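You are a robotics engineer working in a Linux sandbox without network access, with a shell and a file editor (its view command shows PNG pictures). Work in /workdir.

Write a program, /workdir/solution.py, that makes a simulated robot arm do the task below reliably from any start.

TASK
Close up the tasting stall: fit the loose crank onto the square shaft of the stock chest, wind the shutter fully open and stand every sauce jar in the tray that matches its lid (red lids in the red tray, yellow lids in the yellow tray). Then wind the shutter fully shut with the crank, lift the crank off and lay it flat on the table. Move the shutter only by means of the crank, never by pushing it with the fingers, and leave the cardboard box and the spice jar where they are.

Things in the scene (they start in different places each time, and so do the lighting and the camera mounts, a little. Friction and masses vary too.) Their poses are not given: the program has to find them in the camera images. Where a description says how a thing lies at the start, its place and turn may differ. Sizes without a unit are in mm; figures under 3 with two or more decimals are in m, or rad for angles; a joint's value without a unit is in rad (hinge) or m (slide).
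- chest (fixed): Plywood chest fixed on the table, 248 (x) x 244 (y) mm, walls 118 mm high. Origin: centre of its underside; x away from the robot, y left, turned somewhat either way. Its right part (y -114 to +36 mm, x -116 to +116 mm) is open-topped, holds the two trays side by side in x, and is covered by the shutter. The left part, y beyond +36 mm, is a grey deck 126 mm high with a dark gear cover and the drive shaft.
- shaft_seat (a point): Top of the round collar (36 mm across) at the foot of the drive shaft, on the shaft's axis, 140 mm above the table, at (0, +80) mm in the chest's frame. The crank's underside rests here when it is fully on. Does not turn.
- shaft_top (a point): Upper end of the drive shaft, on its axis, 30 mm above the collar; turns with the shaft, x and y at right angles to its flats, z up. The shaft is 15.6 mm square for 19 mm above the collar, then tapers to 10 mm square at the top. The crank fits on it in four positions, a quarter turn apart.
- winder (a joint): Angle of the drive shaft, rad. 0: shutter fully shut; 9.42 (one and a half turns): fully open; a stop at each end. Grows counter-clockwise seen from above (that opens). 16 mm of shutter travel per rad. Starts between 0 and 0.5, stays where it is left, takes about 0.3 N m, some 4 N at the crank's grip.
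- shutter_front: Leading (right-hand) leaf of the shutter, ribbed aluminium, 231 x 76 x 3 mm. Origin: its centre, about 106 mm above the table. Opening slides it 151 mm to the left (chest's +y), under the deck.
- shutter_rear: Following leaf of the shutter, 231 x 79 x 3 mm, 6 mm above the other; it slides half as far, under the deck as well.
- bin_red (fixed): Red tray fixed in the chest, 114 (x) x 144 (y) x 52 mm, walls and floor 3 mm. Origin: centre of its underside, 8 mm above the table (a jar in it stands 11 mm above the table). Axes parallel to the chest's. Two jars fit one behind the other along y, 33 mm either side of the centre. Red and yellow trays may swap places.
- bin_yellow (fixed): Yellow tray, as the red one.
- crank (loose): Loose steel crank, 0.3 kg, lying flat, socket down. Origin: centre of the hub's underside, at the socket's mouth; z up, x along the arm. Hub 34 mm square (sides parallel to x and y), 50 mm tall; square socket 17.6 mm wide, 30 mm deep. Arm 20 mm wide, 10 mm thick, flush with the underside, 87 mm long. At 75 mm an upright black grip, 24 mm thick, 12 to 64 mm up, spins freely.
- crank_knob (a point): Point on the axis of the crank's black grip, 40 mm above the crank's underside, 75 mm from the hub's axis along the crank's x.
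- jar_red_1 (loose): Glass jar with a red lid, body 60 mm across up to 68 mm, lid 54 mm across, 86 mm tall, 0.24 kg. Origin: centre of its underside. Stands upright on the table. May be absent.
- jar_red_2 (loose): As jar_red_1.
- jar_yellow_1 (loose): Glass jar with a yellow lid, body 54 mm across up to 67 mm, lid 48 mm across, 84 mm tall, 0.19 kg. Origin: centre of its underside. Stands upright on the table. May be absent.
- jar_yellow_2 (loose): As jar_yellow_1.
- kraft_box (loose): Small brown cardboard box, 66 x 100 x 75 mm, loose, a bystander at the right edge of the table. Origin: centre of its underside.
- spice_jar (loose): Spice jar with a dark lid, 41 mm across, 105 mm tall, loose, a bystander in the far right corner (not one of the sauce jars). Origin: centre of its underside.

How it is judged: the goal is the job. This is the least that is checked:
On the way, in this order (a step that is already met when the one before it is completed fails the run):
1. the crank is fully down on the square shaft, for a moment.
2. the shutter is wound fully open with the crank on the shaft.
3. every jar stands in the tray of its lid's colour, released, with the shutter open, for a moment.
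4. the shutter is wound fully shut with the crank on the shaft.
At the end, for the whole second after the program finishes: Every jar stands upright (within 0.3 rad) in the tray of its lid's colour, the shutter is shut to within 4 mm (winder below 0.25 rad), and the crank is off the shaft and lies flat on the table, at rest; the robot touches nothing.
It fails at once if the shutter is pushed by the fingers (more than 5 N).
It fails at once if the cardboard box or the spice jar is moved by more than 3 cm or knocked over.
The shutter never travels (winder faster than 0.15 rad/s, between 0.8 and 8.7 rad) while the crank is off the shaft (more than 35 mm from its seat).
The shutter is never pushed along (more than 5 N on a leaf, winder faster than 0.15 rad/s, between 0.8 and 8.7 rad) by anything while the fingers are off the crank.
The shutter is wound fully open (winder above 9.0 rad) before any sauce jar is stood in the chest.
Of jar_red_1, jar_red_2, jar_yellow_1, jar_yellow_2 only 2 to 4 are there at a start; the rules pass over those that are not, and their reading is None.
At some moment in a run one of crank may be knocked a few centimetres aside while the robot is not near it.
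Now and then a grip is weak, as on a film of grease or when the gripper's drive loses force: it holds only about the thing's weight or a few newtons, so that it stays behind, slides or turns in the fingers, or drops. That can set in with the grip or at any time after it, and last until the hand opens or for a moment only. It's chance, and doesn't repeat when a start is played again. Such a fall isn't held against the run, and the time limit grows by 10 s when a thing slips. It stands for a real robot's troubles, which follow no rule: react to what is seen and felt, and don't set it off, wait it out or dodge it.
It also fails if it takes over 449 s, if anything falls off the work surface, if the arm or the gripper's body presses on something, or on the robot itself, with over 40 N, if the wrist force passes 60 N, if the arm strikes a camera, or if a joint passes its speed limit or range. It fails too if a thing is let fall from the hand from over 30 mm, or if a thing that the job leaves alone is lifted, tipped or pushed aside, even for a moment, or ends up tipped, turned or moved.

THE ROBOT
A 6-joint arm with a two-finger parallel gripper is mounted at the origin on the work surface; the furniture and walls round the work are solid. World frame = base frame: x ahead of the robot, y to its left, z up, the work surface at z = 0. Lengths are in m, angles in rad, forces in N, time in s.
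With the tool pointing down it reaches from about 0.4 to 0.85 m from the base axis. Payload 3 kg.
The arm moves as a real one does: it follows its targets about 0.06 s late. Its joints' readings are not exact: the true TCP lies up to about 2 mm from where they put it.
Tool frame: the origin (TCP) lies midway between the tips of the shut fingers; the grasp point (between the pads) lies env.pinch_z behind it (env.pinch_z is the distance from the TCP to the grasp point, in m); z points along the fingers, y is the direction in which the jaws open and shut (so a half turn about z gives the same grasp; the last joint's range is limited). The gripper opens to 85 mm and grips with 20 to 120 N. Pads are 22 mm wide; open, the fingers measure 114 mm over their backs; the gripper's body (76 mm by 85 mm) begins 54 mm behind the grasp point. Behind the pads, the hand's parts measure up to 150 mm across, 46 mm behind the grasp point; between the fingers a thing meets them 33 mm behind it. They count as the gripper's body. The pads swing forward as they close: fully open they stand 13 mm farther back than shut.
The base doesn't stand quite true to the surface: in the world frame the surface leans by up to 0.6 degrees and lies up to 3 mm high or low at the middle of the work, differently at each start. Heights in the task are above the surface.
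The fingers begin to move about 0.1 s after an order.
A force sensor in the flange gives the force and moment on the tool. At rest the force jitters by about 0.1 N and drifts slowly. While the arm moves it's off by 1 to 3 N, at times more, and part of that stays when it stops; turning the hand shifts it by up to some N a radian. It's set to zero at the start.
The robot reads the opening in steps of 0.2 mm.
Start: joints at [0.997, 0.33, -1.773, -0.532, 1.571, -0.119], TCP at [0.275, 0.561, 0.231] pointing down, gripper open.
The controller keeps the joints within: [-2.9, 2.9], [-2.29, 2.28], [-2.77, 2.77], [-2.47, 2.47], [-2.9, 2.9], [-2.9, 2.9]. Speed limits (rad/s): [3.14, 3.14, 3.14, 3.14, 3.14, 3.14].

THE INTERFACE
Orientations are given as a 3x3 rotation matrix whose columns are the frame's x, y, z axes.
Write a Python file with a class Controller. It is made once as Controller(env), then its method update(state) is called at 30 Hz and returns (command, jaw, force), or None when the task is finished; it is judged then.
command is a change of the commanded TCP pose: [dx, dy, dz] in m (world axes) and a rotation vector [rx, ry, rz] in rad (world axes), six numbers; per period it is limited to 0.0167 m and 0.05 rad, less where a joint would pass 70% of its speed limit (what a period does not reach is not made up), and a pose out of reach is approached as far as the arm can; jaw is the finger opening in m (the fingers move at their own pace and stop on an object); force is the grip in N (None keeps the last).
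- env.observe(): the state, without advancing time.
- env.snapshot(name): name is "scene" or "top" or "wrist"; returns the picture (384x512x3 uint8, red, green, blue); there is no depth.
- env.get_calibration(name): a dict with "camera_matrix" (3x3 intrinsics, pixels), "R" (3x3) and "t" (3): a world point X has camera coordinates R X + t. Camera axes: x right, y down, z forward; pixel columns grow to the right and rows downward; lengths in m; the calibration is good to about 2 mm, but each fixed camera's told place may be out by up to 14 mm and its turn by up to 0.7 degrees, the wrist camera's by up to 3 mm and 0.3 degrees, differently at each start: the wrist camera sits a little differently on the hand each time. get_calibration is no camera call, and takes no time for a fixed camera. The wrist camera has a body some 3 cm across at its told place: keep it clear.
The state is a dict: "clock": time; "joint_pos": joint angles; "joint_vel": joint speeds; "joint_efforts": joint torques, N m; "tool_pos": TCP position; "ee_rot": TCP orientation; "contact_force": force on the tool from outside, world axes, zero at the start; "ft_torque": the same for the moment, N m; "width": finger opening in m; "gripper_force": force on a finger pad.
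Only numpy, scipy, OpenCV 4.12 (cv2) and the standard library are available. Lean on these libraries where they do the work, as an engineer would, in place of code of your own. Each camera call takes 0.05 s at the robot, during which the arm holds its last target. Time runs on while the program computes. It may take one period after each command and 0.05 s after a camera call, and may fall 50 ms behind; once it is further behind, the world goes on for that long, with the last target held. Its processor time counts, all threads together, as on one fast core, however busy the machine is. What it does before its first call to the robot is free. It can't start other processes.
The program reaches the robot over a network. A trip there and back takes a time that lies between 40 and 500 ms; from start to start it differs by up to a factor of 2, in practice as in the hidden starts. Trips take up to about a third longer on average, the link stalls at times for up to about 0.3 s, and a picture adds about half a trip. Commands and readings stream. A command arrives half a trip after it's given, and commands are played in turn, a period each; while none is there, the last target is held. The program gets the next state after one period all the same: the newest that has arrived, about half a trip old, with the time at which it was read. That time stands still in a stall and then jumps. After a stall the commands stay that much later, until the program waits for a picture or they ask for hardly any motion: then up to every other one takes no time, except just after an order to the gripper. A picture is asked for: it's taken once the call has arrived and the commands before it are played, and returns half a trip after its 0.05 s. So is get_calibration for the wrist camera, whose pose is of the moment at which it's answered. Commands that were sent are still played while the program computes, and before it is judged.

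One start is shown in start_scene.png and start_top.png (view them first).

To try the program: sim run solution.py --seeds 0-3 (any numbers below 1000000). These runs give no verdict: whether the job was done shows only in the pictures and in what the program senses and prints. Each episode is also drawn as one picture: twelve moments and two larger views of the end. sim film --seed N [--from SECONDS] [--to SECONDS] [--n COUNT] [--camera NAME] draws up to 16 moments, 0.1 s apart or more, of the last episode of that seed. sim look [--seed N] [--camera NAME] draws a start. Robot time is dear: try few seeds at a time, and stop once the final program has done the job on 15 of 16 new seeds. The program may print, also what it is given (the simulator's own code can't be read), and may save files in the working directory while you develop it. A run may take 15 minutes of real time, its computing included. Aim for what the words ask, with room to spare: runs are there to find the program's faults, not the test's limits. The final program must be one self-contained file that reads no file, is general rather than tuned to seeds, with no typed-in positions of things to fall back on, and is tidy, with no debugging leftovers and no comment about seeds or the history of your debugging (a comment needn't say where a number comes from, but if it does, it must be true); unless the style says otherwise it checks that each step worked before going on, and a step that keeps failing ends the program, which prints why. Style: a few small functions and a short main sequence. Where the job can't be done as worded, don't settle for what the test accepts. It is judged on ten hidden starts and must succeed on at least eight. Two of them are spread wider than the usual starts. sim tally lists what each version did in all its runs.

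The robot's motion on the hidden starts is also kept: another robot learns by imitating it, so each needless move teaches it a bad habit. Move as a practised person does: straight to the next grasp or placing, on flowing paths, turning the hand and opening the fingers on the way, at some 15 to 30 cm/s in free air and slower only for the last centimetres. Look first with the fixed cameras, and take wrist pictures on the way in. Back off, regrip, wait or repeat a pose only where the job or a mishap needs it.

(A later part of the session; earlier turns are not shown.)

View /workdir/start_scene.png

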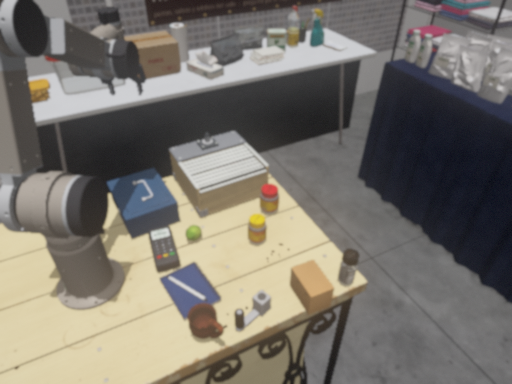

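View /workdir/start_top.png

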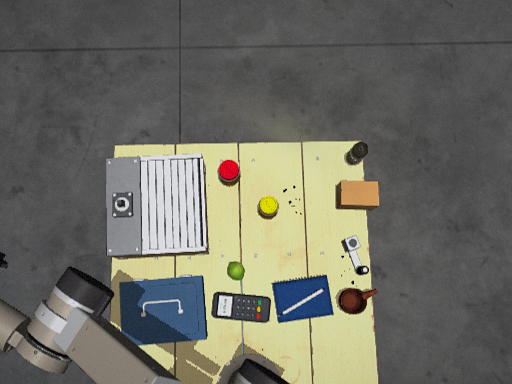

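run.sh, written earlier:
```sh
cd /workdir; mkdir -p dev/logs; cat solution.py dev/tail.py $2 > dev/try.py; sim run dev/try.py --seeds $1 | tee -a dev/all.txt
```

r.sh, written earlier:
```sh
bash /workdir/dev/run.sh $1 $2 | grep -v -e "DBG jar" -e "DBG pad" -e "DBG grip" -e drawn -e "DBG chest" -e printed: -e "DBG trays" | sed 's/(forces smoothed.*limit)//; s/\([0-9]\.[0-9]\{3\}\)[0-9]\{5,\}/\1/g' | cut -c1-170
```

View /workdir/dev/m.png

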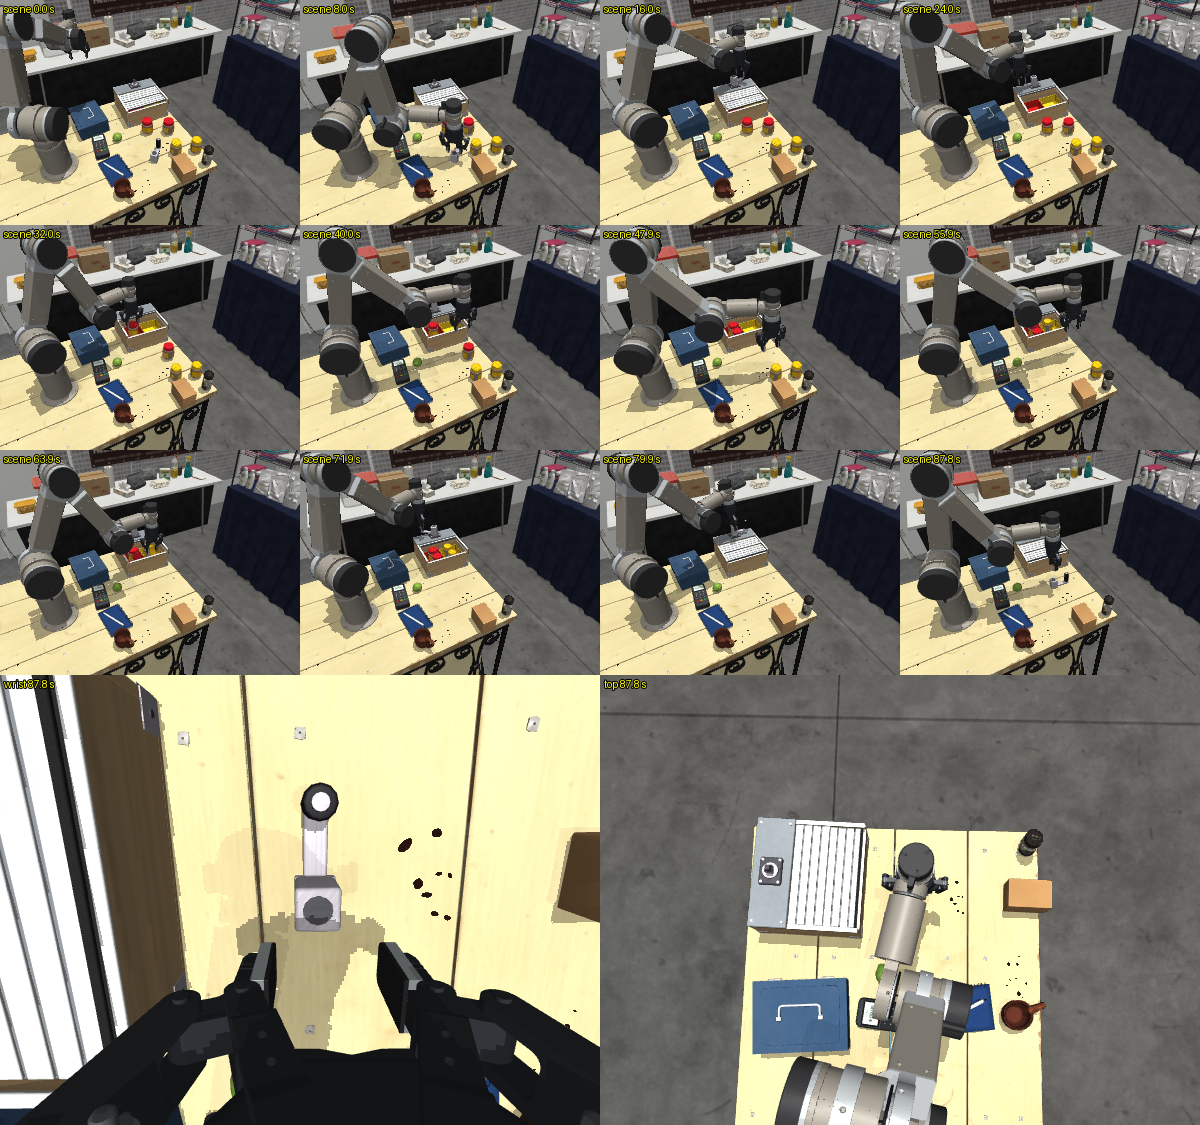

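```bash
cd /workdir && sed -n 1,520p solution.py
```

```bash
cd /workdir && sed -n 521,1010p solution.py
```

```bash
cd /workdir && cat dev/r.sh dev/run.sh dev/tail.py dev/ed.py; sim tally | tail -30
```

```text
"""Close up the tasting stall: fit the crank, open the shutter, stow the jars, shut it, put the crank down.

A pose is an array (x, y, z, yaw) in the world frame; the hand always points down. Every action is a
generator that yields one motion command per control period.
"""
from collections import Counter

import cv2
import numpy as np
from scipy.optimize import least_squares
from scipy.spatial import KDTree
from scipy.spatial.transform import Rotation

MM = 1e-3
PERIOD = 1 / 30
QUARTER = np.pi / 2
TRIES = 5

FAST, NEAR, SLOW = 0.27, 0.15, 0.035      # m/s: in free air, among things, last centimetres
TURN_RATE, WIND_RATE = 1.2, 2.0           # rad/s of the hand and of the crank
GRIP_FORCE = 20.0                         # N; light enough for a jammed thing to slide in the fingers
WORK_AREA, WORK_HALF = np.array([0.5, 0, 0, 0]), 0.42   # the square in front of the robot that is searched

SHOULDER_HEIGHT, UPPER_ARM, FOREARM, WRIST_LINK, HAND_LENGTH, ARM_ASIDE = 0.2752, 0.3619, 0.3148, 0.232, 0.2266, 0.0742
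FRICTION_LAG = 0.0048                      # rad by which friction keeps a moving joint behind its target
CATCH_UP_SPEED, CATCH_UP_TIME = 0.3, 0.26  # below this joint speed the drives make up that lag in about this time

SEAT_HEIGHT, SHAFT_LENGTH, DECK_HEIGHT, TRAY_FLOOR = 0.140, 0.030, 0.126, 0.011
FULLY_OPEN = 9.42
CRANK_RADIUS, CRANK_LENGTH, CRANK_HEIGHT = 0.075, 0.087, 0.065
HUB_HEIGHT, HUB_WIDTH, KNOB_WIDTH = 0.050, 0.034, 0.024
PLAY = np.arcsin(17.6 / 15.6 / np.sqrt(2)) - np.pi / 4   # free turn of the socket on the shaft, either way
STOP_TURN = 0.26                                         # turn beyond an end that leans on the stop, play included
CRANK_GRASP, CRANK_OPENING = 0.024, 0.048                # TCP above the crank's underside; jaws round it
JAR_GRASP = 0.018                                        # TCP below the top of the lid
LID_RADIUS = {"red": 0.0255, "yellow": 0.0227}          # of the flat top
JAR_OPENING = {"red": 0.068, "yellow": 0.062}
JAR_HEIGHT = {"red": 0.086, "yellow": 0.084}
HUES = {"red": (-20, 9), "yellow": (38, 68), "kraft": (18, 38)}
PALM_ROW = 318                                           # wrist pictures show only the hand below this row


class Mishap(Exception):
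    """A step did not work and may be tried again."""


class Failure(Exception):
    """The job cannot be finished."""


# ---------------------------------------------------------------- geometry

def wrap(angle):
    return (angle + np.pi) % (2 * np.pi) - np.pi


def turn(yaw, pitch=0.0):
    return Rotation.from_euler("ZY", [yaw, pitch]).as_matrix()


def shifted(pose, x=0.0, y=0.0, z=0.0, yaw=0.0):
    """The pose moved along its own axes."""
    return pose + np.r_[turn(pose[3]) @ [x, y, z], yaw]


def at(pose, z=None, yaw=None):
    """The pose with another height or yaw."""
    return np.r_[pose[:2], pose[2] if z is None else z, pose[3] if yaw is None else yaw]


def local(pose, points):
    return (points[..., :3] - pose[:3]) @ turn(pose[3])


def apart(a, b):
    return np.linalg.norm((a - b)[..., :2], axis=-1)


def bearing(a, b):
    return np.arctan2(b[1] - a[1], b[0] - a[0])


def tray_centre(seat, side):
    """Middle of the floor of the far (side +1) or near (side -1) tray, or of both (side 0)."""
    return shifted(seat, 0.058 * side, -0.119, TRAY_FLOOR - SEAT_HEIGHT)


def over_chest(seat, pose, margin=0.0):
    return np.all(abs(local(seat, pose)[:2] - [0, -0.08]) < 0.124 + margin)


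def chest_tops(seat):
    """Points on the chest's walls and deck."""
    x, y = grid(124, 0.004)
    return cells((abs(x) > 110) | (y < -110) | (y > 34), shifted(seat, y=-0.08, z=DECK_HEIGHT - SEAT_HEIGHT), 0.004)


def arm_joints(pose):
    """Angles of the first four joints with the hand pointing down at a pose."""
    radius = np.hypot(*pose[:2])
    out, up = np.sqrt(radius ** 2 - ARM_ASIDE ** 2) - WRIST_LINK, pose[2] + HAND_LENGTH - SHOULDER_HEIGHT
    bend = np.arccos(np.clip((out ** 2 + up ** 2 - UPPER_ARM ** 2 - FOREARM ** 2) / (2 * UPPER_ARM * FOREARM), -1, 1))
    lean = np.arctan2(out, up) - np.arctan2(FOREARM * np.sin(bend), UPPER_ARM + FOREARM * np.cos(bend))
    return np.array([np.arctan2(pose[1], pose[0]) - np.arcsin(ARM_ASIDE / radius), lean, -bend, QUARTER - lean - bend])


def hand_place(joints):
    """TCP position, and the hand's tilt as a rotation vector, for angles of the first four joints."""
    tilt = joints[1] - joints[2] + joints[3] - QUARTER
    slopes = np.array([joints[1], joints[1] - joints[2], tilt + QUARTER, tilt + np.pi])
    links = np.array([UPPER_ARM, FOREARM, WRIST_LINK, HAND_LENGTH])
    base = turn(joints[0])
    return np.r_[base @ [links @ np.sin(slopes), ARM_ASIDE, links @ np.cos(slopes) + SHOULDER_HEIGHT], base @ [0, tilt, 0]]


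def wrist_angle(pose):
    """Turn of the last joint with the hand at a pose."""
    return pose[3] - arm_joints(pose)[0]


def unwound(pose):
    """The same hand pose with the last joint nearest the middle of its range."""
    return shifted(pose, yaw=wrap(wrist_angle(pose)) - wrist_angle(pose))


def tips_back(opening):
    """How far the fingertips stand behind the TCP: the pads swing on 57.5 mm links."""
    return 0.0572 - np.sqrt(0.0575 ** 2 - (opening / 2 - 0.0057) ** 2)


def clearance(pose, opening, tops):
    """Level gap between the hand at a pose and the nearest of the points on top of other things."""
    x, y, z = local(pose, tops).T
    z = z - tips_back(opening)
    half_x = np.interp(z, [0.03, 0.04, 0.067, 0.07], [0.011, 0.020, 0.020, 0.040])
    half_y = opening / 2 + np.interp(z, [0, 0.03, 0.045], [0.009, 0.015, 0.033])
    dx, dy = abs(x) - half_x, abs(y) - half_y
    gap = np.where((dx > 0) & (dy > 0), np.hypot(dx, dy), np.maximum(dx, dy))
    return np.min(gap[z > -0.005], initial=1.0)


def best_grasp(options, opening, tops):
    """Of (pose, effort) options, the easiest that leaves room for the hand and the last joint."""
    def cost(option):
        pose, effort = option
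        crowding = max(0.015 - clearance(pose, opening, tops), 0) / 0.003
        return effort + crowding + 100 * max(abs(wrist_angle(pose)) - 2.6, 0)
    return min(options, key=cost)[0]


def smoothed(times, values, window):
    """A piecewise linear schedule, sampled every period, with its corners rounded over a time window."""
    kernel = np.hanning(round(window / PERIOD) + 2)[1:-1]
    clock = np.arange(-len(kernel) + 2, np.ceil(times[-1] / PERIOD) + len(kernel)) * PERIOD
    return np.convolve(np.interp(clock, times, values), kernel / kernel.sum(), "valid")


# ---------------------------------------------------------------- image tools

class View:
    """A picture with its camera: a point X has camera coordinates R (X - eye)."""

    def __init__(self, image, K, R, eye):
        self.rgb = image.astype(np.float32)
        self.grey = cv2.cvtColor(self.rgb, cv2.COLOR_RGB2GRAY)
        self.log = np.log(self.grey + 20)
        self.K, self.R, self.eye = K, R, eye

    def project(self, points):
        p = (points - self.eye) @ (self.K @ self.R).T
        return p[:, :2] / p[:, 2:]

    def plan(self, image, centre, half, step):
        """The image as a map of the level plane through a pose: columns along its x, rows along its y."""
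        n = round(half / step)
        axes = turn(centre[3])[:, :2] * step
        H = self.K @ self.R @ np.c_[axes, centre[:3] - axes @ [n, n] - self.eye]
        return cv2.warpPerspective(image, H, (2 * n + 1,) * 2, flags=cv2.INTER_LINEAR | cv2.WARP_INVERSE_MAP)

    def coloured(self, colour, least_saturation=0.52):
        hue, saturation, value = cv2.split(cv2.cvtColor(self.rgb, cv2.COLOR_RGB2HSV))
        low, high = HUES[colour]
        return np.float32(((hue - low) % 360 < high - low) & (saturation > least_saturation) & (value > 40))


def grid(half, step):
    """x and y, in mm, of the cells of a square template reaching half mm."""
    n = round(half * MM / step)
    return np.meshgrid(*[np.arange(-n, n + 1) * step / MM] * 2)


def cells(mask, centre, step):
    """World points of the marked cells of a plan."""
    xy = (np.argwhere(mask)[:, ::-1] - len(mask) // 2) * step
    return centre[:3] + xy @ turn(centre[3])[:, :2].T


def peaks(score, centre, step, least, count=8):
    """The best local maxima of a score over a plan, as (score, pose)."""
    top = (score == cv2.dilate(score, np.ones((11, 11)))) & (score > least)
    found = sorted(zip(score[top], cells(top, centre, step)), key=lambda f: -f[0])
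    return [(value, np.r_[point, centre[3]]) for value, point in found[:count]]


def match(image, template, mask):
    """Normalised correlation under a mask, damped where the image is flat."""
    weight = np.float32(mask / mask.sum())
    template = template - np.sum(template * weight)
    kernel = np.float32(template * weight / np.sqrt(np.sum(template ** 2 * weight)))
    variance = cv2.filter2D(image ** 2, -1, weight) - cv2.filter2D(image, -1, weight) ** 2
    return cv2.filter2D(image, -1, kernel) / np.sqrt(np.maximum(variance, 0) + 0.005)


def line(a, b, bright, n=12):
    """Edge samples (point, tangent, direction of the brighter side) from a to b, given in mm."""
    tangent = np.subtract(b, a) / np.linalg.norm(np.subtract(b, a))
    return np.array([[p * MM, tangent, bright] for p in np.linspace(a, b, n)])


def circle(centre, radius, bright_inside, n=24):
    """Edge samples round a level circle, given in mm."""
    rays = [np.array([np.cos(a), np.sin(a), 0]) for a in np.arange(n) * 2 * np.pi / n]
    return np.array([[(centre + radius * r) * MM, [-r[1], r[0], 0], -r if bright_inside else r] for r in rays])


def upright(pose):
    return turn(pose[3]), pose[:3]


def unturned(point):
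    return np.eye(3), point


def fit_edges(view, image, edges, place, guess, reaches, slack=0.8):
    """Fit a model's edges to an image, searching ever fewer pixels; place(q) gives its rotation and origin.

    Returns the fitted q and the share of the edge samples in view that the image confirms to within slack pixels.
    """
    def pixels(q, points):
        R, origin = place(q)
        return view.project(points @ R.T + origin)

    def misfit(dq):
        return (np.sum((pixels(q + dq, points) - start) * normal, axis=1) - offset)[found]

    q, points = np.array(guess, float), edges[:, 0]
    for reach in reaches:
        start = pixels(q, points)
        normal = (pixels(q, points + MM * edges[:, 1]) - start)[:, ::-1] * [1, -1]
        side = np.sign(np.sum(normal * (pixels(q, points + MM * edges[:, 2]) - start), axis=1))
        normal *= (side / np.linalg.norm(normal, axis=1))[:, None]
        steps = np.arange(-reach - 1, reach + 1.01, 1 / 8)
        probes = np.float32(start[:, None] + steps[:, None] * normal[:, None])
        profile = cv2.blur(cv2.remap(image, probes, None, cv2.INTER_CUBIC, borderMode=cv2.BORDER_REPLICATE), (7, 1))
        rise = profile[:, 16:] - profile[:, :-16]
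        offset = steps[8:-8][rise.argmax(axis=1)]
        in_view = np.all((start > 3) & (start < np.array(image.shape[::-1]) - 4), axis=1)
        found = in_view & (rise.max(axis=1) > 6) & (abs(offset) < reach)
        if found.sum() < 4 * len(q):
            return q, 0.0
        fit = least_squares(misfit, np.zeros(len(q)), loss="soft_l1" if reach > 4 else "cauchy",
                            f_scale=reach / 6, x_scale=0.01, ftol=1e-4, max_nfev=15)
        q = q + fit.x
    return q, np.sum(abs(fit.fun) < slack) / in_view.sum()


# ---------------------------------------------------------------- finding things

SEAT_EDGES = np.concatenate(
    [circle((0, 0, 0), 17.5, True)]
    + [circle((x, y, -12.5), 3.5, True, 8) for x in (-112, 112) for y in (-33, 33)]
    + [circle((x, y, -3.4), 3.6, True, 8) for x in (-25, 25) for y in (-19, 19)])
HUB_DISC = circle((0, 0, 50), 10.8, False, 32)
CRANK_EDGES = np.concatenate([HUB_DISC, circle((75, 0, 65.4), 5.9, True)])


def pad_offset(view, opening):
    """Where the finger pads appear, less where they are, in a view given in the tool's frame."""
    y, z = opening / 2 / MM, -tips_back(opening) / MM
    edges = np.concatenate([line((-8, s * y, z), (8, s * y, z), (0, -s, 0)) for s in (-1, 1)]
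                           + [line((-11, s * y, z - 3), (-11, s * y, z - 18), (0, -s, 0)) for s in (-1, 1)])
    rough, _ = fit_edges(view, 40 * view.log, edges, unturned, np.zeros(3), (11, 5))
    offset, quality = fit_edges(view, view.grey, edges, unturned, rough, (3, 2))
    print("DBG pad", offset, quality)
    return offset if quality > 0.7 and np.linalg.norm(offset) < 0.007 else None


def find_seats(view, centre, half, step):
    """Likely places of the shaft's seat, from the look of the gear cover, collar and shaft, as (score, pose)."""
    x, y = grid(36, step)
    r = np.hypot(x, y)
    template = np.select([r < 9, r < 18, (abs(x) < 30) & (abs(y) < 24)], [0.0, 1.0, 0.0], 0.6)
    return peaks(match(view.plan(view.log, centre, half, step), template, r < 36), centre, step, 0.2, 15)


def find_chest(view):
    """Rough pose of the seat in the top view: beside it lie the shutter's bright ribs, which give the chest's yaw."""
    found = []
    for score, seat in find_seats(view, at(WORK_AREA, z=SEAT_HEIGHT), WORK_HALF, 0.002):
        ribs = view.plan(view.log, shifted(seat, y=-0.115, z=-0.03), 0.05, 0.001)
        dy, dx = np.gradient(cv2.GaussianBlur(ribs, None, 1.5))
        grain = -np.mean((dx + 1j * dy) ** 2 / (dx ** 2 + dy ** 2 + 1e-4))
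        darker = ribs.mean() - view.plan(view.log, seat, 0.024, 0.002).mean()
        found.append((score * abs(grain) * np.clip(darker / 0.3, 0, 1), at(seat, yaw=np.angle(grain) / 2)))
    print("DBG chest", np.sort([f[0] for f in found])[:-3:-1])
    score, seat = max(found, key=lambda f: f[0], default=(0, None))
    if score < 0.08:
        raise Mishap("the chest is not in sight")
    return seat


def measure_seat(view, rough):
    for _, guess in find_seats(view, rough, 0.07, 0.001)[:3]:
        seat, quality = fit_edges(view, view.grey, SEAT_EDGES, upright, guess, (6, 4, 3, 2))
        print("DBG seat", rough, seat, quality)
        if quality > 0.55 and abs(seat[2] - SEAT_HEIGHT) < 0.012:
            return seat
    raise Mishap("the shaft's seat cannot be made out")


def measure_winder(view, seat):
    """The shaft's turn in the chest, within a quarter turn: where its flats stand out best from the collar."""
    angles = np.arange(-0.4, QUARTER - 0.4, 0.02)
    scores = []
    for angle in angles:
        plan = view.plan(view.log, shifted(seat, z=0.017, yaw=angle), 0.010, 0.00025)
        flats = [np.rot90(plan, k)[:16, 14:-14] for k in range(4)]
        scores.append(sum(np.max(np.mean(flat[:-3] - flat[3:], axis=1)) ** 2 for flat in flats))
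    return angles[np.argmax(np.convolve(scores, np.hanning(9), "same"))]


def find_cranks(view, centre, heights, half, step):
    """Likely poses of the crank lying socket down at any of some heights, best first."""
    r = np.hypot(*grid(16, step))
    found = []
    for level in (at(centre, z=z) for z in heights):
        hubs = match(view.plan(view.log, shifted(level, z=HUB_HEIGHT), half, step), np.clip(r - 9.5, 0, 2), r < 16)
        caps = match(view.plan(view.log, shifted(level, z=CRANK_HEIGHT), half, step), np.clip(7 - r, 0, 2), r < 11)
        caps = peaks(caps, level, step, 0.4, 20)
        found += [(hub_score + cap_score - 20 * abs(apart(hub, cap) - CRANK_RADIUS), at(hub, yaw=bearing(hub, cap)))
                  for hub_score, hub in peaks(hubs, level, step, 0.35) for cap_score, cap in caps
                  if abs(apart(hub, cap) - CRANK_RADIUS) < 0.008]
    return [pose for _, pose in sorted(found, key=lambda f: -f[0])]


def measure_crank(view, rough, heights):
    """Pose of the crank lying socket down near a rough place, or None."""
    for guess in find_cranks(view, rough, heights, 0.16, 0.001)[:4]:
        crank, quality = fit_edges(view, view.grey, CRANK_EDGES, upright, guess, (4, 3, 2))
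        print("DBG crank", rough, crank, quality)
        if quality > 0.65 and abs(crank[2] - guess[2]) < 0.025:
            return crank
    return None


def measure_seated_crank(view, seat, yaw):
    """Pose and sag of the crank down on the shaft, or None if it is not seen there.

    Left to itself the crank tips over the collar's rim, as far as the socket's play lets it.
    """
    def place(q):
        yaw, sag, x, y, z = np.pad(q, (0, 5 - len(q)))
        return turn(yaw, sag), shifted(at(seat, yaw=yaw), x - 0.01 * sag, y, z + 0.018 * sag)[:3]

    R, origin = place([yaw, 0.07])
    edges = CRANK_EDGES[view.project(CRANK_EDGES[:, 0] @ R.T + origin)[:, 1] < PALM_ROW]
    if len(edges) == 0:
        return None
    fits = [fit_edges(view, view.grey, edges, place, [yaw, sag], (8, 5, 4), slack=2) for sag in (0.03, 0.11)]
    if len(edges) == len(CRANK_EDGES):
        fits = [fit_edges(view, view.grey, edges, place, [*q, 0, 0, 0], (5, 3, 2), slack=2) for q, _ in fits] + fits
    q, quality = next((fit for fit in fits if fit[1] > 0.85), max(fits, key=lambda fit: fit[1]))
    print("DBG seated", len(edges), q[0] - yaw, q[1:], quality)
    if quality < 0.55 or not -0.1 < q[1] < 0.22 or np.any(abs(q[2:]) > 0.006):
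        return None
    return np.r_[place(q)[1], q[0]], q[1]


def measure_slip(view, hand, in_hand):
    """How far the held crank has slipped, as (along the pads, upwards, tilt), or None if it cannot be seen."""
    def place(q):
        R = turn(hand[3], q[2]) @ turn(in_hand)
        return R, shifted(hand, q[0], 0, q[1] + HUB_HEIGHT - CRANK_GRASP)[:3] - R @ [0, 0, HUB_HEIGHT]
    edges = CRANK_EDGES if abs(in_hand) < 0.5 else HUB_DISC
    slip, quality = fit_edges(view, view.grey, edges, place, np.zeros(3), (8, 5, 3, 2), slack=1.2)
    print("DBG held", in_hand, slip, quality)
    return slip if quality > 0.6 else None


def lid_cover(view, colour, top, half, step):
    """How well a lid's disc is filled with its colour, over a plan at the lid's height."""
    lid = np.clip(LID_RADIUS[colour] / MM + 2 - np.hypot(*grid(30, step)), 0, 3)
    return cv2.filter2D(view.plan(view.coloured(colour), top, half, step), -1, lid / lid.sum())


def find_jars(view, seat):
    """The jars that stand on the table in the top view, as (colour, rough foot)."""
    jars = []
    for colour, height in JAR_HEIGHT.items():
        top = at(WORK_AREA, z=height)
        for _, lid in peaks(lid_cover(view, colour, top, WORK_HALF, 0.002), top, 0.002, 0.7, None):
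            if not over_chest(seat, lid) and all(apart(lid, other) > 0.04 for _, other in jars):
                jars.append((colour, at(lid, z=0)))
    return jars


def measure_jars(view, colour, centre, half):
    """Feet of the upright jars of a colour that stand at the height of centre in a wrist view, nearest first."""
    radius, top, step = LID_RADIUS[colour] / MM, shifted(centre, z=JAR_HEIGHT[colour]), 0.001
    red, green, blue = cv2.split(view.rgb)
    image = 100 * np.log(np.maximum(red - (green if colour == "red" else blue) / 2, 0) + 60)
    r = np.hypot(*grid(radius + 4, step))
    score = match(view.plan(image / 100, top, half, step), np.float32(r < radius), abs(r - radius) < 3)
    jars = []
    for _, guess in peaks(score * (lid_cover(view, colour, top, half, step) > 0.6), top, step, 0.2, 4):
        q, quality = fit_edges(view, image, circle((0, 0, 0), radius, True, 48),
                               lambda q: (q[2] * np.eye(3), np.r_[q[:2], top[2]]), [*guess[:2], 1], (4, 3, 2))
        foot = np.r_[q[:2], centre[2], 0]
        print("DBG jar", colour, centre, q, round(quality, 2), round(float(_), 2))
        if quality > 0.38 and abs(q[2] - 1) < 0.07 and all(apart(foot, other) > 0.04 for other in jars):
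            jars.append(foot)
    return sorted(jars, key=lambda foot: apart(foot, centre))


def disc(centre, radius, height):
    return circle((0, 0, 0), radius / MM, True)[:, 0] + [*centre[:2], height]


def find_bystanders(view):
    """Points on top of the cardboard box and of the spice jar's dark lid."""
    black, white = np.percentile(view.grey, [0.5, 90])
    dark = np.float32(view.rgb.max(axis=2) < black + 0.25 * (white - black))
    tops = []
    for mask, height, size in ((view.coloured("kraft", 0.4), 0.075, 15), (dark, 0.105, 9)):
        centre = at(WORK_AREA, z=height)
        plan = np.uint8(view.plan(mask, centre, WORK_HALF, 0.003) > 0.3)
        plan = cv2.morphologyEx(plan, cv2.MORPH_CLOSE, np.ones((3, 3)))
        plan = cv2.morphologyEx(plan, cv2.MORPH_OPEN, cv2.getStructuringElement(cv2.MORPH_ELLIPSE, (size, size)))
        tops.append(cells(plan, centre, 0.003))
    return np.concatenate(tops)


def find_free_place(view, vacated, tops, near):
    """The nearest patch of bare table with room for the crank and the hand, among places that things have left."""
    step = 0.004
    plan = view.plan(view.rgb, WORK_AREA, WORK_HALF, step)
    points = cells(np.ones(plan.shape[:2]), WORK_AREA, step)
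    away = KDTree(np.array(vacated)[:, :2]).query(points[:, :2])[0].reshape(plan.shape[:2])
    hue, saturation, _ = cv2.split(cv2.cvtColor(plan, cv2.COLOR_RGB2HSV))
    table = (away > 0.05) & (away < 0.08)
    wood = (abs(hue - np.median(hue[table])) < 14) & (abs(saturation / np.median(saturation[table]) - 1.15) < 0.5)
    bare = cv2.morphologyEx(np.uint8(wood), cv2.MORPH_OPEN, np.ones((3, 3))) | (away < 0.052)
    room = cv2.distanceTransform(cv2.morphologyEx(bare, cv2.MORPH_CLOSE, np.ones((7, 7))), cv2.DIST_L2, 5).ravel() * step
    usable = (away.ravel() < 0.13) & (np.hypot(*points[:, :2].T) > 0.425)
    points = points[usable]
    room = np.minimum(room[usable], KDTree(tops[:, :2]).query(points[:, :2])[0])
    if not np.any(room > 0.06):
        raise Failure("there is no room for the crank on the table")
    return np.r_[points[np.argmax(np.minimum(room, 0.115) - 0.03 * apart(points, near[:3]))], 0]


def find_tray_sides(view, seat):
    """Which side of the open chest each colour's tray is on."""
    redness = view.coloured("red", 0.4) - view.coloured("yellow", 0.4)
    far, near = (view.plan(redness, shifted(tray_centre(seat, side), z=0.03), 0.045, 0.003).mean() for side in (1, -1))
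    print("DBG trays", far, near)
    if far * near > -0.05:
        raise Mishap("the trays cannot be seen")
    return {"red": np.sign(far), "yellow": np.sign(near)}


# ---------------------------------------------------------------- the robot

class Robot:
    """The arm's commanded pose, its newest readings, its cameras and its basic moves."""

    def __init__(self, env):
        self.env = env
        told = env.get_calibration("wrist")
        self.state = env.observe()
        hand = self.state["ee_rot"]
        self.pose = self.home = self.read_pose()
        self.target, self.facing = self.pose[:3], Rotation.from_rotvec([0, 0, self.pose[3]])
        self.pitch = 0.0
        self.friction, self.caught_up = np.zeros(4), np.zeros(4)
        self.jaw = 0.085
        self.held_name = self.held_width = self.lost_at = self.last_step = None
        self.K, self.camera_turn = told["camera_matrix"], told["R"] @ hand
        self.camera_place = hand.T @ (-told["R"].T @ told["t"] - self.pose[:3])

    def calibrate_wrist_camera(self):
        """Correct the camera's told place by where it sees the finger pads."""
        view = View(self.env.snapshot("wrist"), self.K, self.camera_turn, self.camera_place)
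        offset = pad_offset(view, self.state["width"])
        if offset is not None:
            self.camera_place = self.camera_place - offset

    def top_view(self):
        told = self.env.get_calibration("top")
        return View(self.env.snapshot("top"), told["camera_matrix"], told["R"], -told["R"].T @ told["t"])

    def wrist_view(self, rest=0.4):
        """Let the arm come to rest, then take a wrist picture."""
        yield from self.wait(rest)
        image = self.env.snapshot("wrist")
        self.state = self.env.observe()
        hand, tcp = self.state["ee_rot"], self.state["tool_pos"]
        return View(image, self.K, self.camera_turn @ hand.T, tcp + hand @ self.camera_place)

    def read_pose(self):
        hand = self.state["ee_rot"]
        return np.r_[self.state["tool_pos"], np.arctan2(hand[1, 0], hand[0, 0])]

    def viewpoint(self, pose, behind=0.0):
        """The hand pose, of the same height and yaw, that has the wrist camera over a pose."""
        hand = shifted(pose, behind - self.camera_place[0], self.camera_place[1])
        radius = np.hypot(*hand[:2])
        return np.r_[hand[:2] * np.clip(radius, 0.40, 0.82) / radius, hand[2:]]

    def step_to(self, pose, loaded=False):
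```

```text
        """The command for one period. Each joint's target leads it by as much as its friction holds it back."""
        if self.jaw > 0 and self.state["gripper_force"] == 0:
            self.pitch *= 0.85
        joints = arm_joints(pose)
        change = joints - arm_joints(self.pose)
        self.friction = np.clip(self.friction + 8 * change, -FRICTION_LAG, FRICTION_LAG)
        if not loaded and np.max(abs(np.r_[change, pose[3] - self.pose[3] - change[0]])) < CATCH_UP_SPEED * PERIOD:
            self.caught_up += (self.friction - self.caught_up) * PERIOD / CATCH_UP_TIME
        target = hand_place(joints + self.friction - self.caught_up)
        facing = Rotation.from_rotvec(target[3:]) * Rotation.from_euler("ZY", [pose[3], self.pitch])
        command = np.r_[target[:3] - self.target, (facing * self.facing.inv()).as_rotvec()]
        self.last_step, self.pose, self.target, self.facing = pose - self.pose, pose, target[:3], facing
        return command

    def follow(self, poses, until=None, loaded=False):
        """Play poses, one a period; returns True if until() cut that short."""
        for pose in poses:
            if until and until():
                return True
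            yield self.step_to(pose, loaded)
        return False

    def wait(self, seconds, until=None):
        return (yield from self.follow([self.pose] * round(seconds / PERIOD), until))

    def move(self, *legs, until=None, rounding=0.55):
        """One flowing move along legs of (pose, speed)."""
        poses = np.array([self.pose] + [pose for pose, _ in legs])
        spans = [max(np.linalg.norm(d[:3]) / speed, abs(d[3]) / TURN_RATE, 1e-6)
                 for d, (_, speed) in zip(np.diff(poses, axis=0), legs)]
        path = [smoothed(np.cumsum([0] + spans), values, rounding) for values in poses.T]
        return (yield from self.follow(np.transpose(path), until))

    def guarded(self, *legs, limit=15, rounding=0.55):
        """A move that backs off if the hand, or what it holds, comes down on something."""
        start = self.state["contact_force"][2]
        if (yield from self.move(*legs, rounding=rounding,
                                 until=lambda: self.lost() or self.state["contact_force"][2] > start + limit)):
            yield from self.check_hold()
            yield from self.move((at(self.pose, z=self.state["tool_pos"][2] + 0.003), NEAR), rounding=0.1)
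            raise Mishap("the hand met something on its way")

    def set_down(self, down, *approach):
        """Bring the held thing down to a hand pose; by touch if it was felt to slide in the fingers on the way."""
        grip, load = self.state["gripper_force"], min(self.state["contact_force"][2], 0)
        slid = False

        def careful():
            nonlocal slid
            slid = slid or abs(self.state["gripper_force"] - grip) > 3
            low = apart(self.pose, down) < 0.002 and self.pose[2] < down[2] + 0.02
            return self.lost() or slid and low or self.state["contact_force"][2] > load + 25

        if (yield from self.move(*approach, (shifted(down, z=0.018), NEAR), (down, SLOW), until=careful)):
            yield from self.check_hold()
            print(f"The {self.held_name} is not as it was in the fingers: setting it down by touch.")
            if self.state["contact_force"][2] < load + 8:
                yield from self.move((down, 0.006), rounding=0.1,
                                     until=lambda: self.lost() or self.state["contact_force"][2] > load + 5)
            yield from self.move((self.read_pose(), FAST), rounding=0.1)
            if self.pose[2] > down[2] + 0.025:
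                raise Mishap(f"the {self.held_name} met something on its way")
        yield from self.check_hold()

    def rise(self, height):
        """The first leg of a move: straight up to a height, if the hand is not there yet."""
        return at(self.pose, z=max(self.pose[2], height)), FAST

    def lost(self):
        return self.jaw == 0 and self.state["width"] < self.held_width - 0.005

    def check_hold(self):
        """If the fingers have shut on nothing, note where, brake and report it."""
        if self.lost():
            self.lost_at = self.read_pose()
            yield from self.follow(self.pose + np.outer(np.cumsum([0.8, 0.6, 0.4, 0.2]), self.last_step))
            raise Mishap(f"the {self.held_name} slipped from the fingers")

    def grip(self, name, width):
        """Shut the fingers on a thing of a known width."""
        def firm():
            return abs(self.state["width"] - width) < 0.005 and self.state["gripper_force"] > 0.85 * GRIP_FORCE
        self.jaw, self.held_name, self.held_width, self.lost_at = 0.0, name, width, None
        yield from self.wait(1.8, lambda: firm() or self.lost())
        print("DBG grip", name, self.state["clock"], self.state["width"], round(self.state["gripper_force"]))
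        if abs(self.state["width"] - width) > 0.005 or self.state["gripper_force"] < GRIP_FORCE / 2:
            raise Mishap(f"the fingers have no firm hold of the {name}")

    def release(self, opening):
        width = self.state["width"]
        self.jaw = opening
        yield from self.wait(1.8, lambda: self.state["width"] > min(width + 0.002, opening - 0.002))


# ---------------------------------------------------------------- the job

def persist(step, *arguments):
    """Do a step; after a mishap the step starts afresh from what is known then."""
    for _ in range(TRIES):
        try:
            return (yield from step(*arguments))
        except Mishap as mishap:
            reason = str(mishap)
            print(f"Mishap: {reason}.")
    raise Failure(f"{step.__name__} failed {TRIES} times; the last time {reason}")


class Job:
    """What is known of the stall, and the steps of closing it."""

    def __init__(self, robot):
        self.robot = robot
        self.seated = False        # the crank was last known to be down on the shaft
        self.crank_sure = False    # nothing has gone wrong since self.crank was set
        self.stowed, self.sides = [], None
        self.top_error = np.zeros(4)
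        self.table_slope = np.zeros(2)

    def run(self):
        self.robot.calibrate_wrist_camera()
        yield from persist(self.survey)
        yield from persist(self.wind_shutter, FULLY_OPEN)
        yield from persist(self.stow_jars)
        yield from persist(self.wind_shutter, 0.0)
        yield from persist(self.put_crank_away)

    # Looking

    def survey(self):
        """Find everything from above, then measure the shaft on the way to the crank."""
        self.top = self.robot.top_view()
        self.seat = find_chest(self.top)
        self.jars = find_jars(self.top, self.seat)
        cranks = find_cranks(self.top, WORK_AREA, [0], WORK_HALF, 0.002)
        if not (cranks and self.jars):
            raise Mishap("the crank and the jars are not in sight")
        self.crank, self.bystanders = cranks[0], find_bystanders(self.top)
        self.stock = Counter(colour for colour, _ in self.jars)
        self.crank_patch = [self.crank, shifted(self.crank, CRANK_RADIUS)]
        self.jar_patches = [jar for _, jar in self.jars]
        rough = self.seat
        yield from persist(self.inspect_shaft)
        self.correct(self.seat - rough)

    def inspect_shaft(self):
        robot = self.robot
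        yaw = np.clip((robot.pose[3] + self.crank_grasp()[3]) / 2, -0.6, 1.2)
        yield from robot.move((robot.viewpoint(at(self.seat, z=0.21, yaw=yaw)), FAST))
        view = yield from robot.wrist_view()
        self.seat = measure_seat(view, self.seat)
        self.winder = measure_winder(view, self.seat)
        print("DBG winder", self.winder)

    def correct(self, error):
        """Shift what the top camera saw by an error that the wrist camera has shown up."""
        error = at(error, z=0, yaw=0)
        self.top_error, self.crank = self.top_error + error, self.crank + error
        self.jars = [(colour, jar + error) for colour, jar in self.jars]

    def top_view(self):
        view = self.robot.top_view()
        view.eye = view.eye + self.top_error[:3]
        return view

    def on_table(self, pose):
        return at(pose, z=self.seat[2] - SEAT_HEIGHT + self.table_slope @ (pose - self.seat)[:2])

    def tops(self, jars):
        """Points on top of the bystanders, the chest and some jars."""
        lids = [disc(jar, 0.029, jar[2] + JAR_HEIGHT[colour]) for colour, jar in jars]
        return np.concatenate([self.bystanders + self.top_error[:3], chest_tops(self.seat), *lids])

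    def locate_crank(self):
        """Measure the crank with the wrist camera; if it is not where it was thought to be, look from above."""
        robot = self.robot
        yield from robot.release(CRANK_OPENING)
        heights = [0, 0.11, SEAT_HEIGHT, 0.165] if over_chest(self.seat, self.crank, 0.04) else [0]
        over = shifted(self.crank, 0 if self.seated else CRANK_RADIUS / 2)
        yaw = robot.pose[3] if apart(robot.pose, self.crank) < 0.1 else self.crank_grasp()[3]
        look = robot.viewpoint(at(over, z=0.17 + 0.75 * heights[-1], yaw=yaw), 0.015)
        height = 0.23 if over_chest(self.seat, robot.pose) and robot.pose[2] < 0.2 else 0.14
        yield from robot.move(robot.rise(height), (look, FAST))
        view = yield from robot.wrist_view()
        crank = measure_crank(view, self.crank, heights)
        if crank is None:
            yield from robot.move(robot.rise(0.25), (at(robot.home, z=0.25), FAST))
            cranks = find_cranks(self.top_view(), WORK_AREA, [0, DECK_HEIGHT], WORK_HALF, 0.002)
            self.crank = next((c for c in cranks if over_chest(self.seat, c) == (c[2] > 0)), self.crank)
            raise Mishap("the crank is not lying flat where it was expected")
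        self.seated = apart(crank, self.seat) < 0.015 and measure_seated_crank(view, self.seat, crank[3]) is not None
        if self.seated:
            self.winder += wrap(crank[3] - self.on_shaft(self.fit, self.winder)[3])
            crank = self.on_shaft(self.fit, self.winder)
        elif crank[2] < 0.012 and not self.table_slope.any():
            run = (crank - self.seat)[:2]
            self.table_slope = run / (run @ run) * (crank[2] - self.seat[2] + SEAT_HEIGHT)
            if apart(crank, self.crank) < 0.012:
                self.correct(crank - self.crank)
        self.crank = crank

    # The crank

    def on_shaft(self, fit, winder):
        """The crank's pose, fully down in one of its four fits, at an angle of the winder."""
        return shifted(self.seat, yaw=fit + winder)

    def crank_grasp(self):
        """Where to take the loose crank's hub: astride its arm, or higher up or crosswise if things stand in the way."""
        options = []
        for quarters in range(4):
            pose = unwound(shifted(self.crank, z=CRANK_GRASP, yaw=quarters * QUARTER))
            effort = (abs(pose[3] - self.robot.pose[3]) + abs(wrist_angle(pose))) / 2 + 1.5 * (quarters % 2)
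            options += [(pose, effort), (shifted(pose, z=0.012), effort + 1)]
        return best_grasp(options, CRANK_OPENING, self.tops(self.jars))

    def pick_crank(self):
        grasp = self.crank_grasp()
        print("DBG clearance", clearance(grasp, CRANK_OPENING, self.tops(self.jars)))
        yield from self.robot.guarded((shifted(grasp, z=0.1), FAST), (shifted(grasp, z=0.015), NEAR), (grasp, 2 * SLOW))
        yield from self.robot.grip("crank", HUB_WIDTH)
        self.in_hand, self.hold = wrap(self.crank[3] - grasp[3]), -local(grasp, self.crank)

    def holding(self, crank):
        """The hand's pose that has the held crank at a pose."""
        return unwound(shifted(shifted(crank, yaw=-self.in_hand), *self.hold))

    def carry_crank(self, goal):
        """Lift the crank, take it over a hand pose, and tell whether it still sits true in the fingers."""
        robot = self.robot
        away = (shifted(robot.pose, z=0.025), 2 * SLOW if self.seated else NEAR)
        self.seated = False
        above = at(goal, z=0.25 if over_chest(self.seat, goal) else 0.2)
        yield from robot.move(away, robot.rise(0.22), (above, FAST), until=robot.lost)
        yield from robot.check_hold()
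        view = yield from robot.wrist_view(0.1)
        yield from robot.check_hold()
        slip = measure_slip(view, shifted(robot.read_pose(), *[0, 0, CRANK_GRASP] - self.hold), self.in_hand)
        return slip is not None and np.all(abs(slip) < [0.0035, 0.003, 0.1])

    def lay_crank(self, crank, true):
        """Lower the crank onto the table. One that has slipped is rolled flat about the end of its arm."""
        robot = self.robot
        self.crank, down = crank, shifted(self.holding(crank), z=0.001)
        if true:
            yield from robot.set_down(down)
        else:
            lever = np.array([-CRANK_LENGTH, 0, 0.037])
            arc = [down + np.r_[turn(crank[3], a) @ lever - turn(crank[3]) @ lever, 0] for a in np.linspace(1.1, 0.05, 8)]
            yield from robot.guarded((at(arc[0], z=robot.pose[2]), FAST), (shifted(arc[0], z=0.03), NEAR),
                                     *[(pose, SLOW) for pose in arc], limit=25)
        yield from robot.release(CRANK_OPENING)

    def free_place(self):
        """A pose for the held crank on bare table, which needs no turn of the hand."""
        vacated = self.crank_patch + ([] if self.jars else self.jar_patches)
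        middle = self.top_error + find_free_place(self.top, vacated, self.tops(self.jars) - self.top_error[:3], self.seat)
        yaw = arm_joints(middle)[0] + np.clip(wrist_angle(at(middle, yaw=self.robot.pose[3])), -2.4, 2.4)
        return self.on_table(shifted(at(middle, yaw=yaw + self.in_hand), -CRANK_RADIUS / 2))

    def fit_crank(self):
        """Put the held crank on the shaft, in a fit that keeps it off the trays when the shutter is open."""
        def effort(fit):
            hand = self.holding(self.on_shaft(fit, self.winder))
            return abs(hand[3] - robot.pose[3]) + wrist_angle(hand) ** 4 / 12 + 1.5 * abs(np.cos(fit))
        robot = self.robot
        self.fit = min((0, -QUARTER, np.pi), key=effort)
        self.crank = self.on_shaft(self.fit, self.winder)
        down = shifted(self.holding(self.crank), z=0.001)
        if not (yield from self.carry_crank(down)):
            yield from self.lay_crank(self.free_place(), False)
            raise Mishap("the crank turned in the fingers")
        yield from robot.guarded((shifted(down, z=SHAFT_LENGTH + 0.014), NEAR), (down, SLOW), limit=20, rounding=0.4)
        yield from robot.release(CRANK_OPENING)
        self.seated = True

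    def grip_on_shaft(self, radius, name, width):
        """Grip the seated crank at a radius, see how far it sags, and bring it level just clear of the collar."""
        robot = self.robot
        poses = [unwound(shifted(self.crank, radius + 0.004, z=CRANK_GRASP - radius / 20, yaw=a)) for a in (0, np.pi)]
        hand = min(poses, key=lambda pose: abs(pose[3] - robot.pose[3]) + abs(wrist_angle(pose)) / 2)
        if robot.pose[2] < hand[2] + 0.02 and abs(local(hand, robot.pose)[1]) < 0.006 and abs(hand[3] - robot.pose[3]) < 0.3:
            yield from robot.move((hand, NEAR))
        else:
            clear = self.seat[2] + CRANK_HEIGHT + 0.025
            yield from robot.guarded(robot.rise(clear), (at(hand, z=clear), FAST), (hand, NEAR))
        yield from robot.grip(name, width)
        seen = measure_seated_crank((yield from robot.wrist_view(0)), self.seat, self.crank[3])
        if seen is None:
            raise Mishap("the crank is not down on the shaft")
        crank, sag = seen
        self.crank = at(self.seat, yaw=crank[3] if radius else self.crank[3])
        tcp = (hand - crank)[:3] @ turn(self.crank[3], sag)
        level = at(shifted(self.crank, *tcp + [0, 0, 0.0015]), yaw=hand[3])
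        self.in_hand = wrap(self.crank[3] - hand[3])
        self.hold = -local(level, shifted(self.crank, radius)) * [1, 0, 1]
        for share in smoothed([0, PERIOD], [0, 1], 0.4):
            robot.pitch = -share * sag * np.cos(self.in_hand)
            yield robot.step_to(hand + share * (level - hand))

    def resume_with_crank(self):
        """Look for the crank, unless the step before left it in a known pose."""
        if not self.crank_sure:
            if self.robot.lost_at is not None and not self.seated:
                self.crank = at(self.robot.lost_at, z=0, yaw=self.robot.lost_at[3] + self.in_hand)
            self.robot.lost_at = None
            yield from self.locate_crank()
        self.crank_sure = False

    def put_crank_away(self):
        yield from self.resume_with_crank()
        if self.crank[2] > 0.02:
            if self.seated:
                yield from self.grip_on_shaft(0, "crank", HUB_WIDTH)
            else:
                yield from self.pick_crank()
            place = self.free_place()
            true = yield from self.carry_crank(self.holding(place))
            yield from self.lay_crank(place, true)
            yield from self.robot.move(self.robot.rise(0.13))
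            if measure_crank((yield from self.robot.wrist_view(0.2)), place, [0]) is None:
                raise Mishap("the crank is not seen lying flat on the table")

    # The shutter

    def swing(self, end, rate, rounding, yaw, until=None):
        """Take the crank round to an angle by its grip, while the hand turns to a yaw."""
        def poses():
            times = [0, abs(end - self.crank[3]) / rate + 1e-6]
            hands = smoothed(times, [self.robot.pose[3], yaw], rounding)
            for angle, hand in zip(smoothed(times, [self.crank[3], end], rounding), hands):
                self.crank = at(self.seat, yaw=angle)
                yield shifted(at(shifted(self.crank, CRANK_RADIUS), yaw=hand), *self.hold)
        return (yield from self.robot.follow(poses(), until, loaded=True))

    def wind_to_stop(self, goal, yaw):
        """Turn the crank by its grip until the winder's stop is felt, then ease it back to the middle of its play."""
        robot = self.robot
        way = 1 if goal else -1
        start = free = robot.state["contact_force"]
        end = self.on_shaft(self.fit, goal)[3]
        most = abs(end - self.crank[3]) / WIND_RATE * TURN_RATE
        yaw = np.clip(yaw, robot.pose[3] - most, robot.pose[3] + most)

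        def at_stop():
            return way * (free - robot.state["contact_force"]) @ turn(end + way * STOP_TURN)[:, 1] > 6

        def halt():
            nonlocal free
            behind = wrap(bearing(self.seat, robot.state["tool_pos"]) - self.crank[3])
            self.winder = self.crank[3] + behind - self.on_shaft(self.fit, way * PLAY)[3]
            if way * (goal - self.winder) > 0:
                free = robot.state["contact_force"]
            return robot.lost() or at_stop() or np.linalg.norm(robot.state["contact_force"] - start) > 42

        if not (yield from self.swing(end + way * STOP_TURN, WIND_RATE, 0.8, yaw, halt)):
            yield from self.swing(end + 2 * way * STOP_TURN, 0.1, 0.1, yaw, halt)
        print("DBG stop", at_stop(), way * (self.crank[3] - end), way * (self.winder - goal) + PLAY, robot.state["clock"])
        yield from robot.check_hold()
        if not at_stop():
            raise Mishap("the crank did not run freely to the winder's stop")
        yield from self.swing(end, 1.0, 0.25, robot.pose[3])
        self.winder = goal

    def wind_shutter(self, goal):
        """Wind the shutter to one of its ends, first fitting the crank if it is not on the shaft."""
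        robot = self.robot
        yield from self.resume_with_crank()
        if not self.seated:
            yield from self.pick_crank()
            yield from self.fit_crank()
        yield from self.grip_on_shaft(CRANK_RADIUS, "crank's grip", KNOB_WIDTH)
        next_grasps = [-QUARTER] if goal else [self.fit, self.fit + np.pi]
        yaws = [unwound(shifted(self.seat, yaw=a))[3] for a in next_grasps]
        yield from self.wind_to_stop(goal, min(yaws, key=lambda yaw: abs(yaw - robot.pose[3])))
        yield from robot.release(CRANK_OPENING)
        self.crank_sure = True

    # The jars

    def jar_grasp(self, colour, jar):
        above = shifted(jar, z=JAR_HEIGHT[colour] - JAR_GRASP)
        options = [(at(above, yaw=self.seat[3] - QUARTER + a), abs(a)) for a in np.arange(-6, 15) * 0.15]
        return best_grasp(options, JAR_OPENING[colour], self.tops(self.jars[1:] + self.stowed))

    def slot(self, colour):
        """Where the next jar of a colour is to stand: towards the chest's middle, to keep the hand off the wall."""
        tray = tray_centre(self.seat, self.sides[colour])
        taken = [local(tray, jar)[1] for other, jar in self.stowed if other == colour]
        along = -0.033 * np.sign(taken[0]) if taken else 0.033 * (self.stock[colour] > 1)
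        return shifted(tray, -0.012 * self.sides[colour], along, self.on_table(tray)[2] + TRAY_FLOOR - tray[2], -QUARTER)

    def pick_jar(self, colour, rough):
        robot = self.robot
        look = robot.viewpoint(at(self.jar_grasp(colour, rough), z=0.22 if over_chest(self.seat, rough) else 0.165), 0.03)
        up = robot.rise(max(look[2], min(robot.pose[2] + 0.07, 0.24)) if over_chest(self.seat, robot.pose) else 0.14)
        robot.jaw = max(robot.jaw, JAR_OPENING[colour] - 0.004)
        yield from robot.move(up, (at((robot.pose + look) / 2, z=max(up[0][2], look[2])), FAST), (look, FAST))
        robot.jaw = JAR_OPENING[colour]
        floor = shifted(self.on_table(rough), z=TRAY_FLOOR * over_chest(self.seat, rough))
        seen = measure_jars((yield from robot.wrist_view()), colour, floor, 0.07)
        if not seen or apart(seen[0], rough) > 0.04:
            raise Mishap(f"the {colour} jar is not standing where it was expected")
        self.sides = self.sides or find_tray_sides(self.top_view(), self.seat)
        grasp = self.jar_grasp(colour, floor) + at(seen[0] - floor, yaw=0)
        yield from robot.guarded((shifted(grasp, z=0.055), FAST), (shifted(grasp, z=0.015), NEAR), (grasp, 1.5 * SLOW))
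        yield from robot.grip("jar", 2 * LID_RADIUS[colour])

    def place_jar(self, colour):
        robot = self.robot
        slot = self.slot(colour)
        down = shifted(slot, z=JAR_HEIGHT[colour] - JAR_GRASP + 0.001)
        clear = down[2] + 0.15
        yield from robot.set_down(down, (shifted(robot.pose, z=0.015), NEAR), robot.rise(clear), (at(down, z=clear), FAST))
        yield from robot.release(JAR_OPENING[colour] - 0.004)
        self.stowed.append((colour, slot))

    def take_stock(self):
        """See which jars stand in their trays, and find any others again."""
        robot = self.robot
        middle = tray_centre(self.seat, 0)
        look = robot.viewpoint(at(middle, z=0.235, yaw=self.seat[3] - QUARTER), 0.025)
        yield from robot.move(robot.rise(0.17), (look, FAST))
        view = yield from robot.wrist_view()
        self.sides = self.sides or find_tray_sides(view, self.seat)
        self.stowed, self.jars = [], []
        for colour, count in self.stock.items():
            seen = measure_jars(view, colour, middle, 0.13)
            places = [local(middle, jar) * self.sides[colour] for jar in seen]
            complete = sum(x > 0 for x, _, _ in places) >= count
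            for jar, (x, y, _) in zip(seen, places):
                (self.stowed if x > 0 and (complete or abs(y) > 0.029) else self.jars).append((colour, jar))
        if self.missing():
            self.jars += find_jars(self.top_view(), self.seat)
        if self.missing() and not self.jars:
            raise Mishap(f"a {' and a '.join(self.missing())} jar cannot be seen standing anywhere")

    def missing(self):
        return self.stock - Counter(colour for colour, _ in self.stowed + self.jars)

    def stow_jars(self):
        robot = self.robot
        if not self.jars:
            yield from self.take_stock()
        self.jars.sort(key=lambda jar: (not over_chest(self.seat, jar[1]), apart(jar[1], self.seat)))
        try:
            while self.jars:
                colour, rough = self.jars[0]
                yield from self.pick_jar(colour, rough)
                yield from self.place_jar(colour)
                self.jars.pop(0)
        except Mishap:
            stayed_behind = robot.jaw == 0 and apart(robot.read_pose(), rough) < 0.02
            self.jars = self.jars if stayed_behind else []
            yield from robot.release(JAR_OPENING[colour] - 0.004)
            raise
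        yield from self.take_stock()
        if self.jars:
            raise Mishap("a jar is not in its tray")


class Controller:
    def __init__(self, env):
        cv2.setNumThreads(1)
        self.robot = Robot(env)
        self.commands = Job(self.robot).run()

    def update(self, state):
        self.robot.state = state
        try:
            return next(self.commands), self.robot.jaw, GRIP_FORCE
        except StopIteration:
            print("The stall is closed up.")
        except (Mishap, Failure) as reason:
            print(f"Giving up: {reason}.")
        return None
```

```text
bash /workdir/dev/run.sh $1 $2 | grep -v -e "DBG jar" -e "DBG pad" -e "DBG grip" -e drawn -e "DBG chest" -e printed: -e "DBG trays" | sed 's/(forces smoothed.*limit)//; s/\([0-9]\.[0-9]\{3\}\)[0-9]\{5,\}/\1/g' | cut -c1-170
cd /workdir; mkdir -p dev/logs; cat solution.py dev/tail.py $2 > dev/try.py; sim run dev/try.py --seeds $1 | tee -a dev/all.txt

import pickle as _pk
np.set_printoptions(precision=4,suppress=True,linewidth=200)
class _Env:
    def __init__(s,e): s.e=e; s.pics=[]
    def __getattr__(s,n): return getattr(s.e,n)
_views=[]
_vi=View.__init__
def _vinit(s,image,K,R,eye):
    _vi(s,image,K,R,eye); _views.append((image,K,R,eye))
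View.__init__=_vinit
_C=Controller
class Controller(_C):
    def __init__(s,env):
        s.log=[]; _views.clear(); super().__init__(env)
    def update(s,st):
        try: r=super().update(st)
        except Exception:
            import traceback; print(traceback.format_exc()); r=None
        g=s.commands; names=[]
        while g is not None and hasattr(g,'gi_code'): names.append(g.gi_code.co_name); g=g.gi_yieldfrom
        s.log.append((st,s.robot.pose.copy(),s.robot.jaw,'/'.join(names)))
        if r is None or (len(s.log)%10==0 and len(_views)>1):
            n=int(_views[1][0].sum())%1000000
            if len(s.log)<=10: print('LOG',n)
            with open('dev/logs/%d.pkl'%n,'ab' if len(s.log)>10 else 'wb') as f: _pk.dump((s.log[getattr(s,'a',0):],_views[getattr(s,'b',0):]),f)
            s.a,s.b=len(s.log),len(_views)
        return r
import re
def edit(*pairs,f='/workdir/solution.py'):
    s=open(f).read()
    for a,b in pairs:
        assert s.count(a)==1,(s.count(a),a); s=s.replace(a,b)
    open(f,'w').write(s)
def between(a,b,new,f='/workdir/solution.py'):
    s=open(f).read(); i=s.index(a); j=s.index(b,i); open(f,'w').write(s[:i]+new+s[j:])
version 1, dev/p0.py: 1 runs, on seeds 0; peak wrist force 2 N, highest fall 0 mm, largest shift of a thing to be left alone 0 mm
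version 2, dev/p1.py: 1 runs, on seeds 0; peak wrist force 2 N, highest fall 0 mm, largest shift of a thing to be left alone 0 mm
version 3, dev/p2.py: 12 runs, on seeds 0-11; peak wrist force 0 N, highest fall 0 mm, largest shift of a thing to be left alone 0 mm
version 4, dev/try.py: 1 runs, on seeds 1; peak wrist force 62 N, highest fall 0 mm, largest shift of a thing to be left alone 0 mm
version 5, dev/try.py: 1 runs, on seeds 1; peak wrist force 2 N, highest fall 0 mm, largest shift of a thing to be left alone 0 mm
version 6, dev/try.py: 2 runs, on seeds 2-3; peak wrist force 1 N, highest fall 0 mm, largest shift of a thing to be left alone 0 mm
version 7, dev/try.py: 1 runs, on seeds 3; peak wrist force 2 N, highest fall 0 mm, largest shift of a thing to be left alone 0 mm
version 8, dev/try.py: 1 runs, on seeds 1; peak wrist force 55 N, highest fall 0 mm, largest shift of a thing to be left alone 0 mm
version 9, dev/try.py: 1 runs, on seeds 1; peak wrist force 30 N, highest fall 0 mm, largest shift of a thing to be left alone 0 mm
version 10, dev/try.py: 4 runs, on seeds 2-5; peak wrist force 40 N, highest fall 1 mm, largest shift of a thing to be left alone 0 mm
version 11, dev/try.py: 4 runs, on seeds 4-7; peak wrist force 50 N, highest fall 0 mm, largest shift of a thing to be left alone 0 mm
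version 12, dev/try.py: 6 runs, on seeds 6-11; peak wrist force 31 N, highest fall 0 mm, largest shift of a thing to be left alone 0 mm
The program as it stands hasn't run.
```

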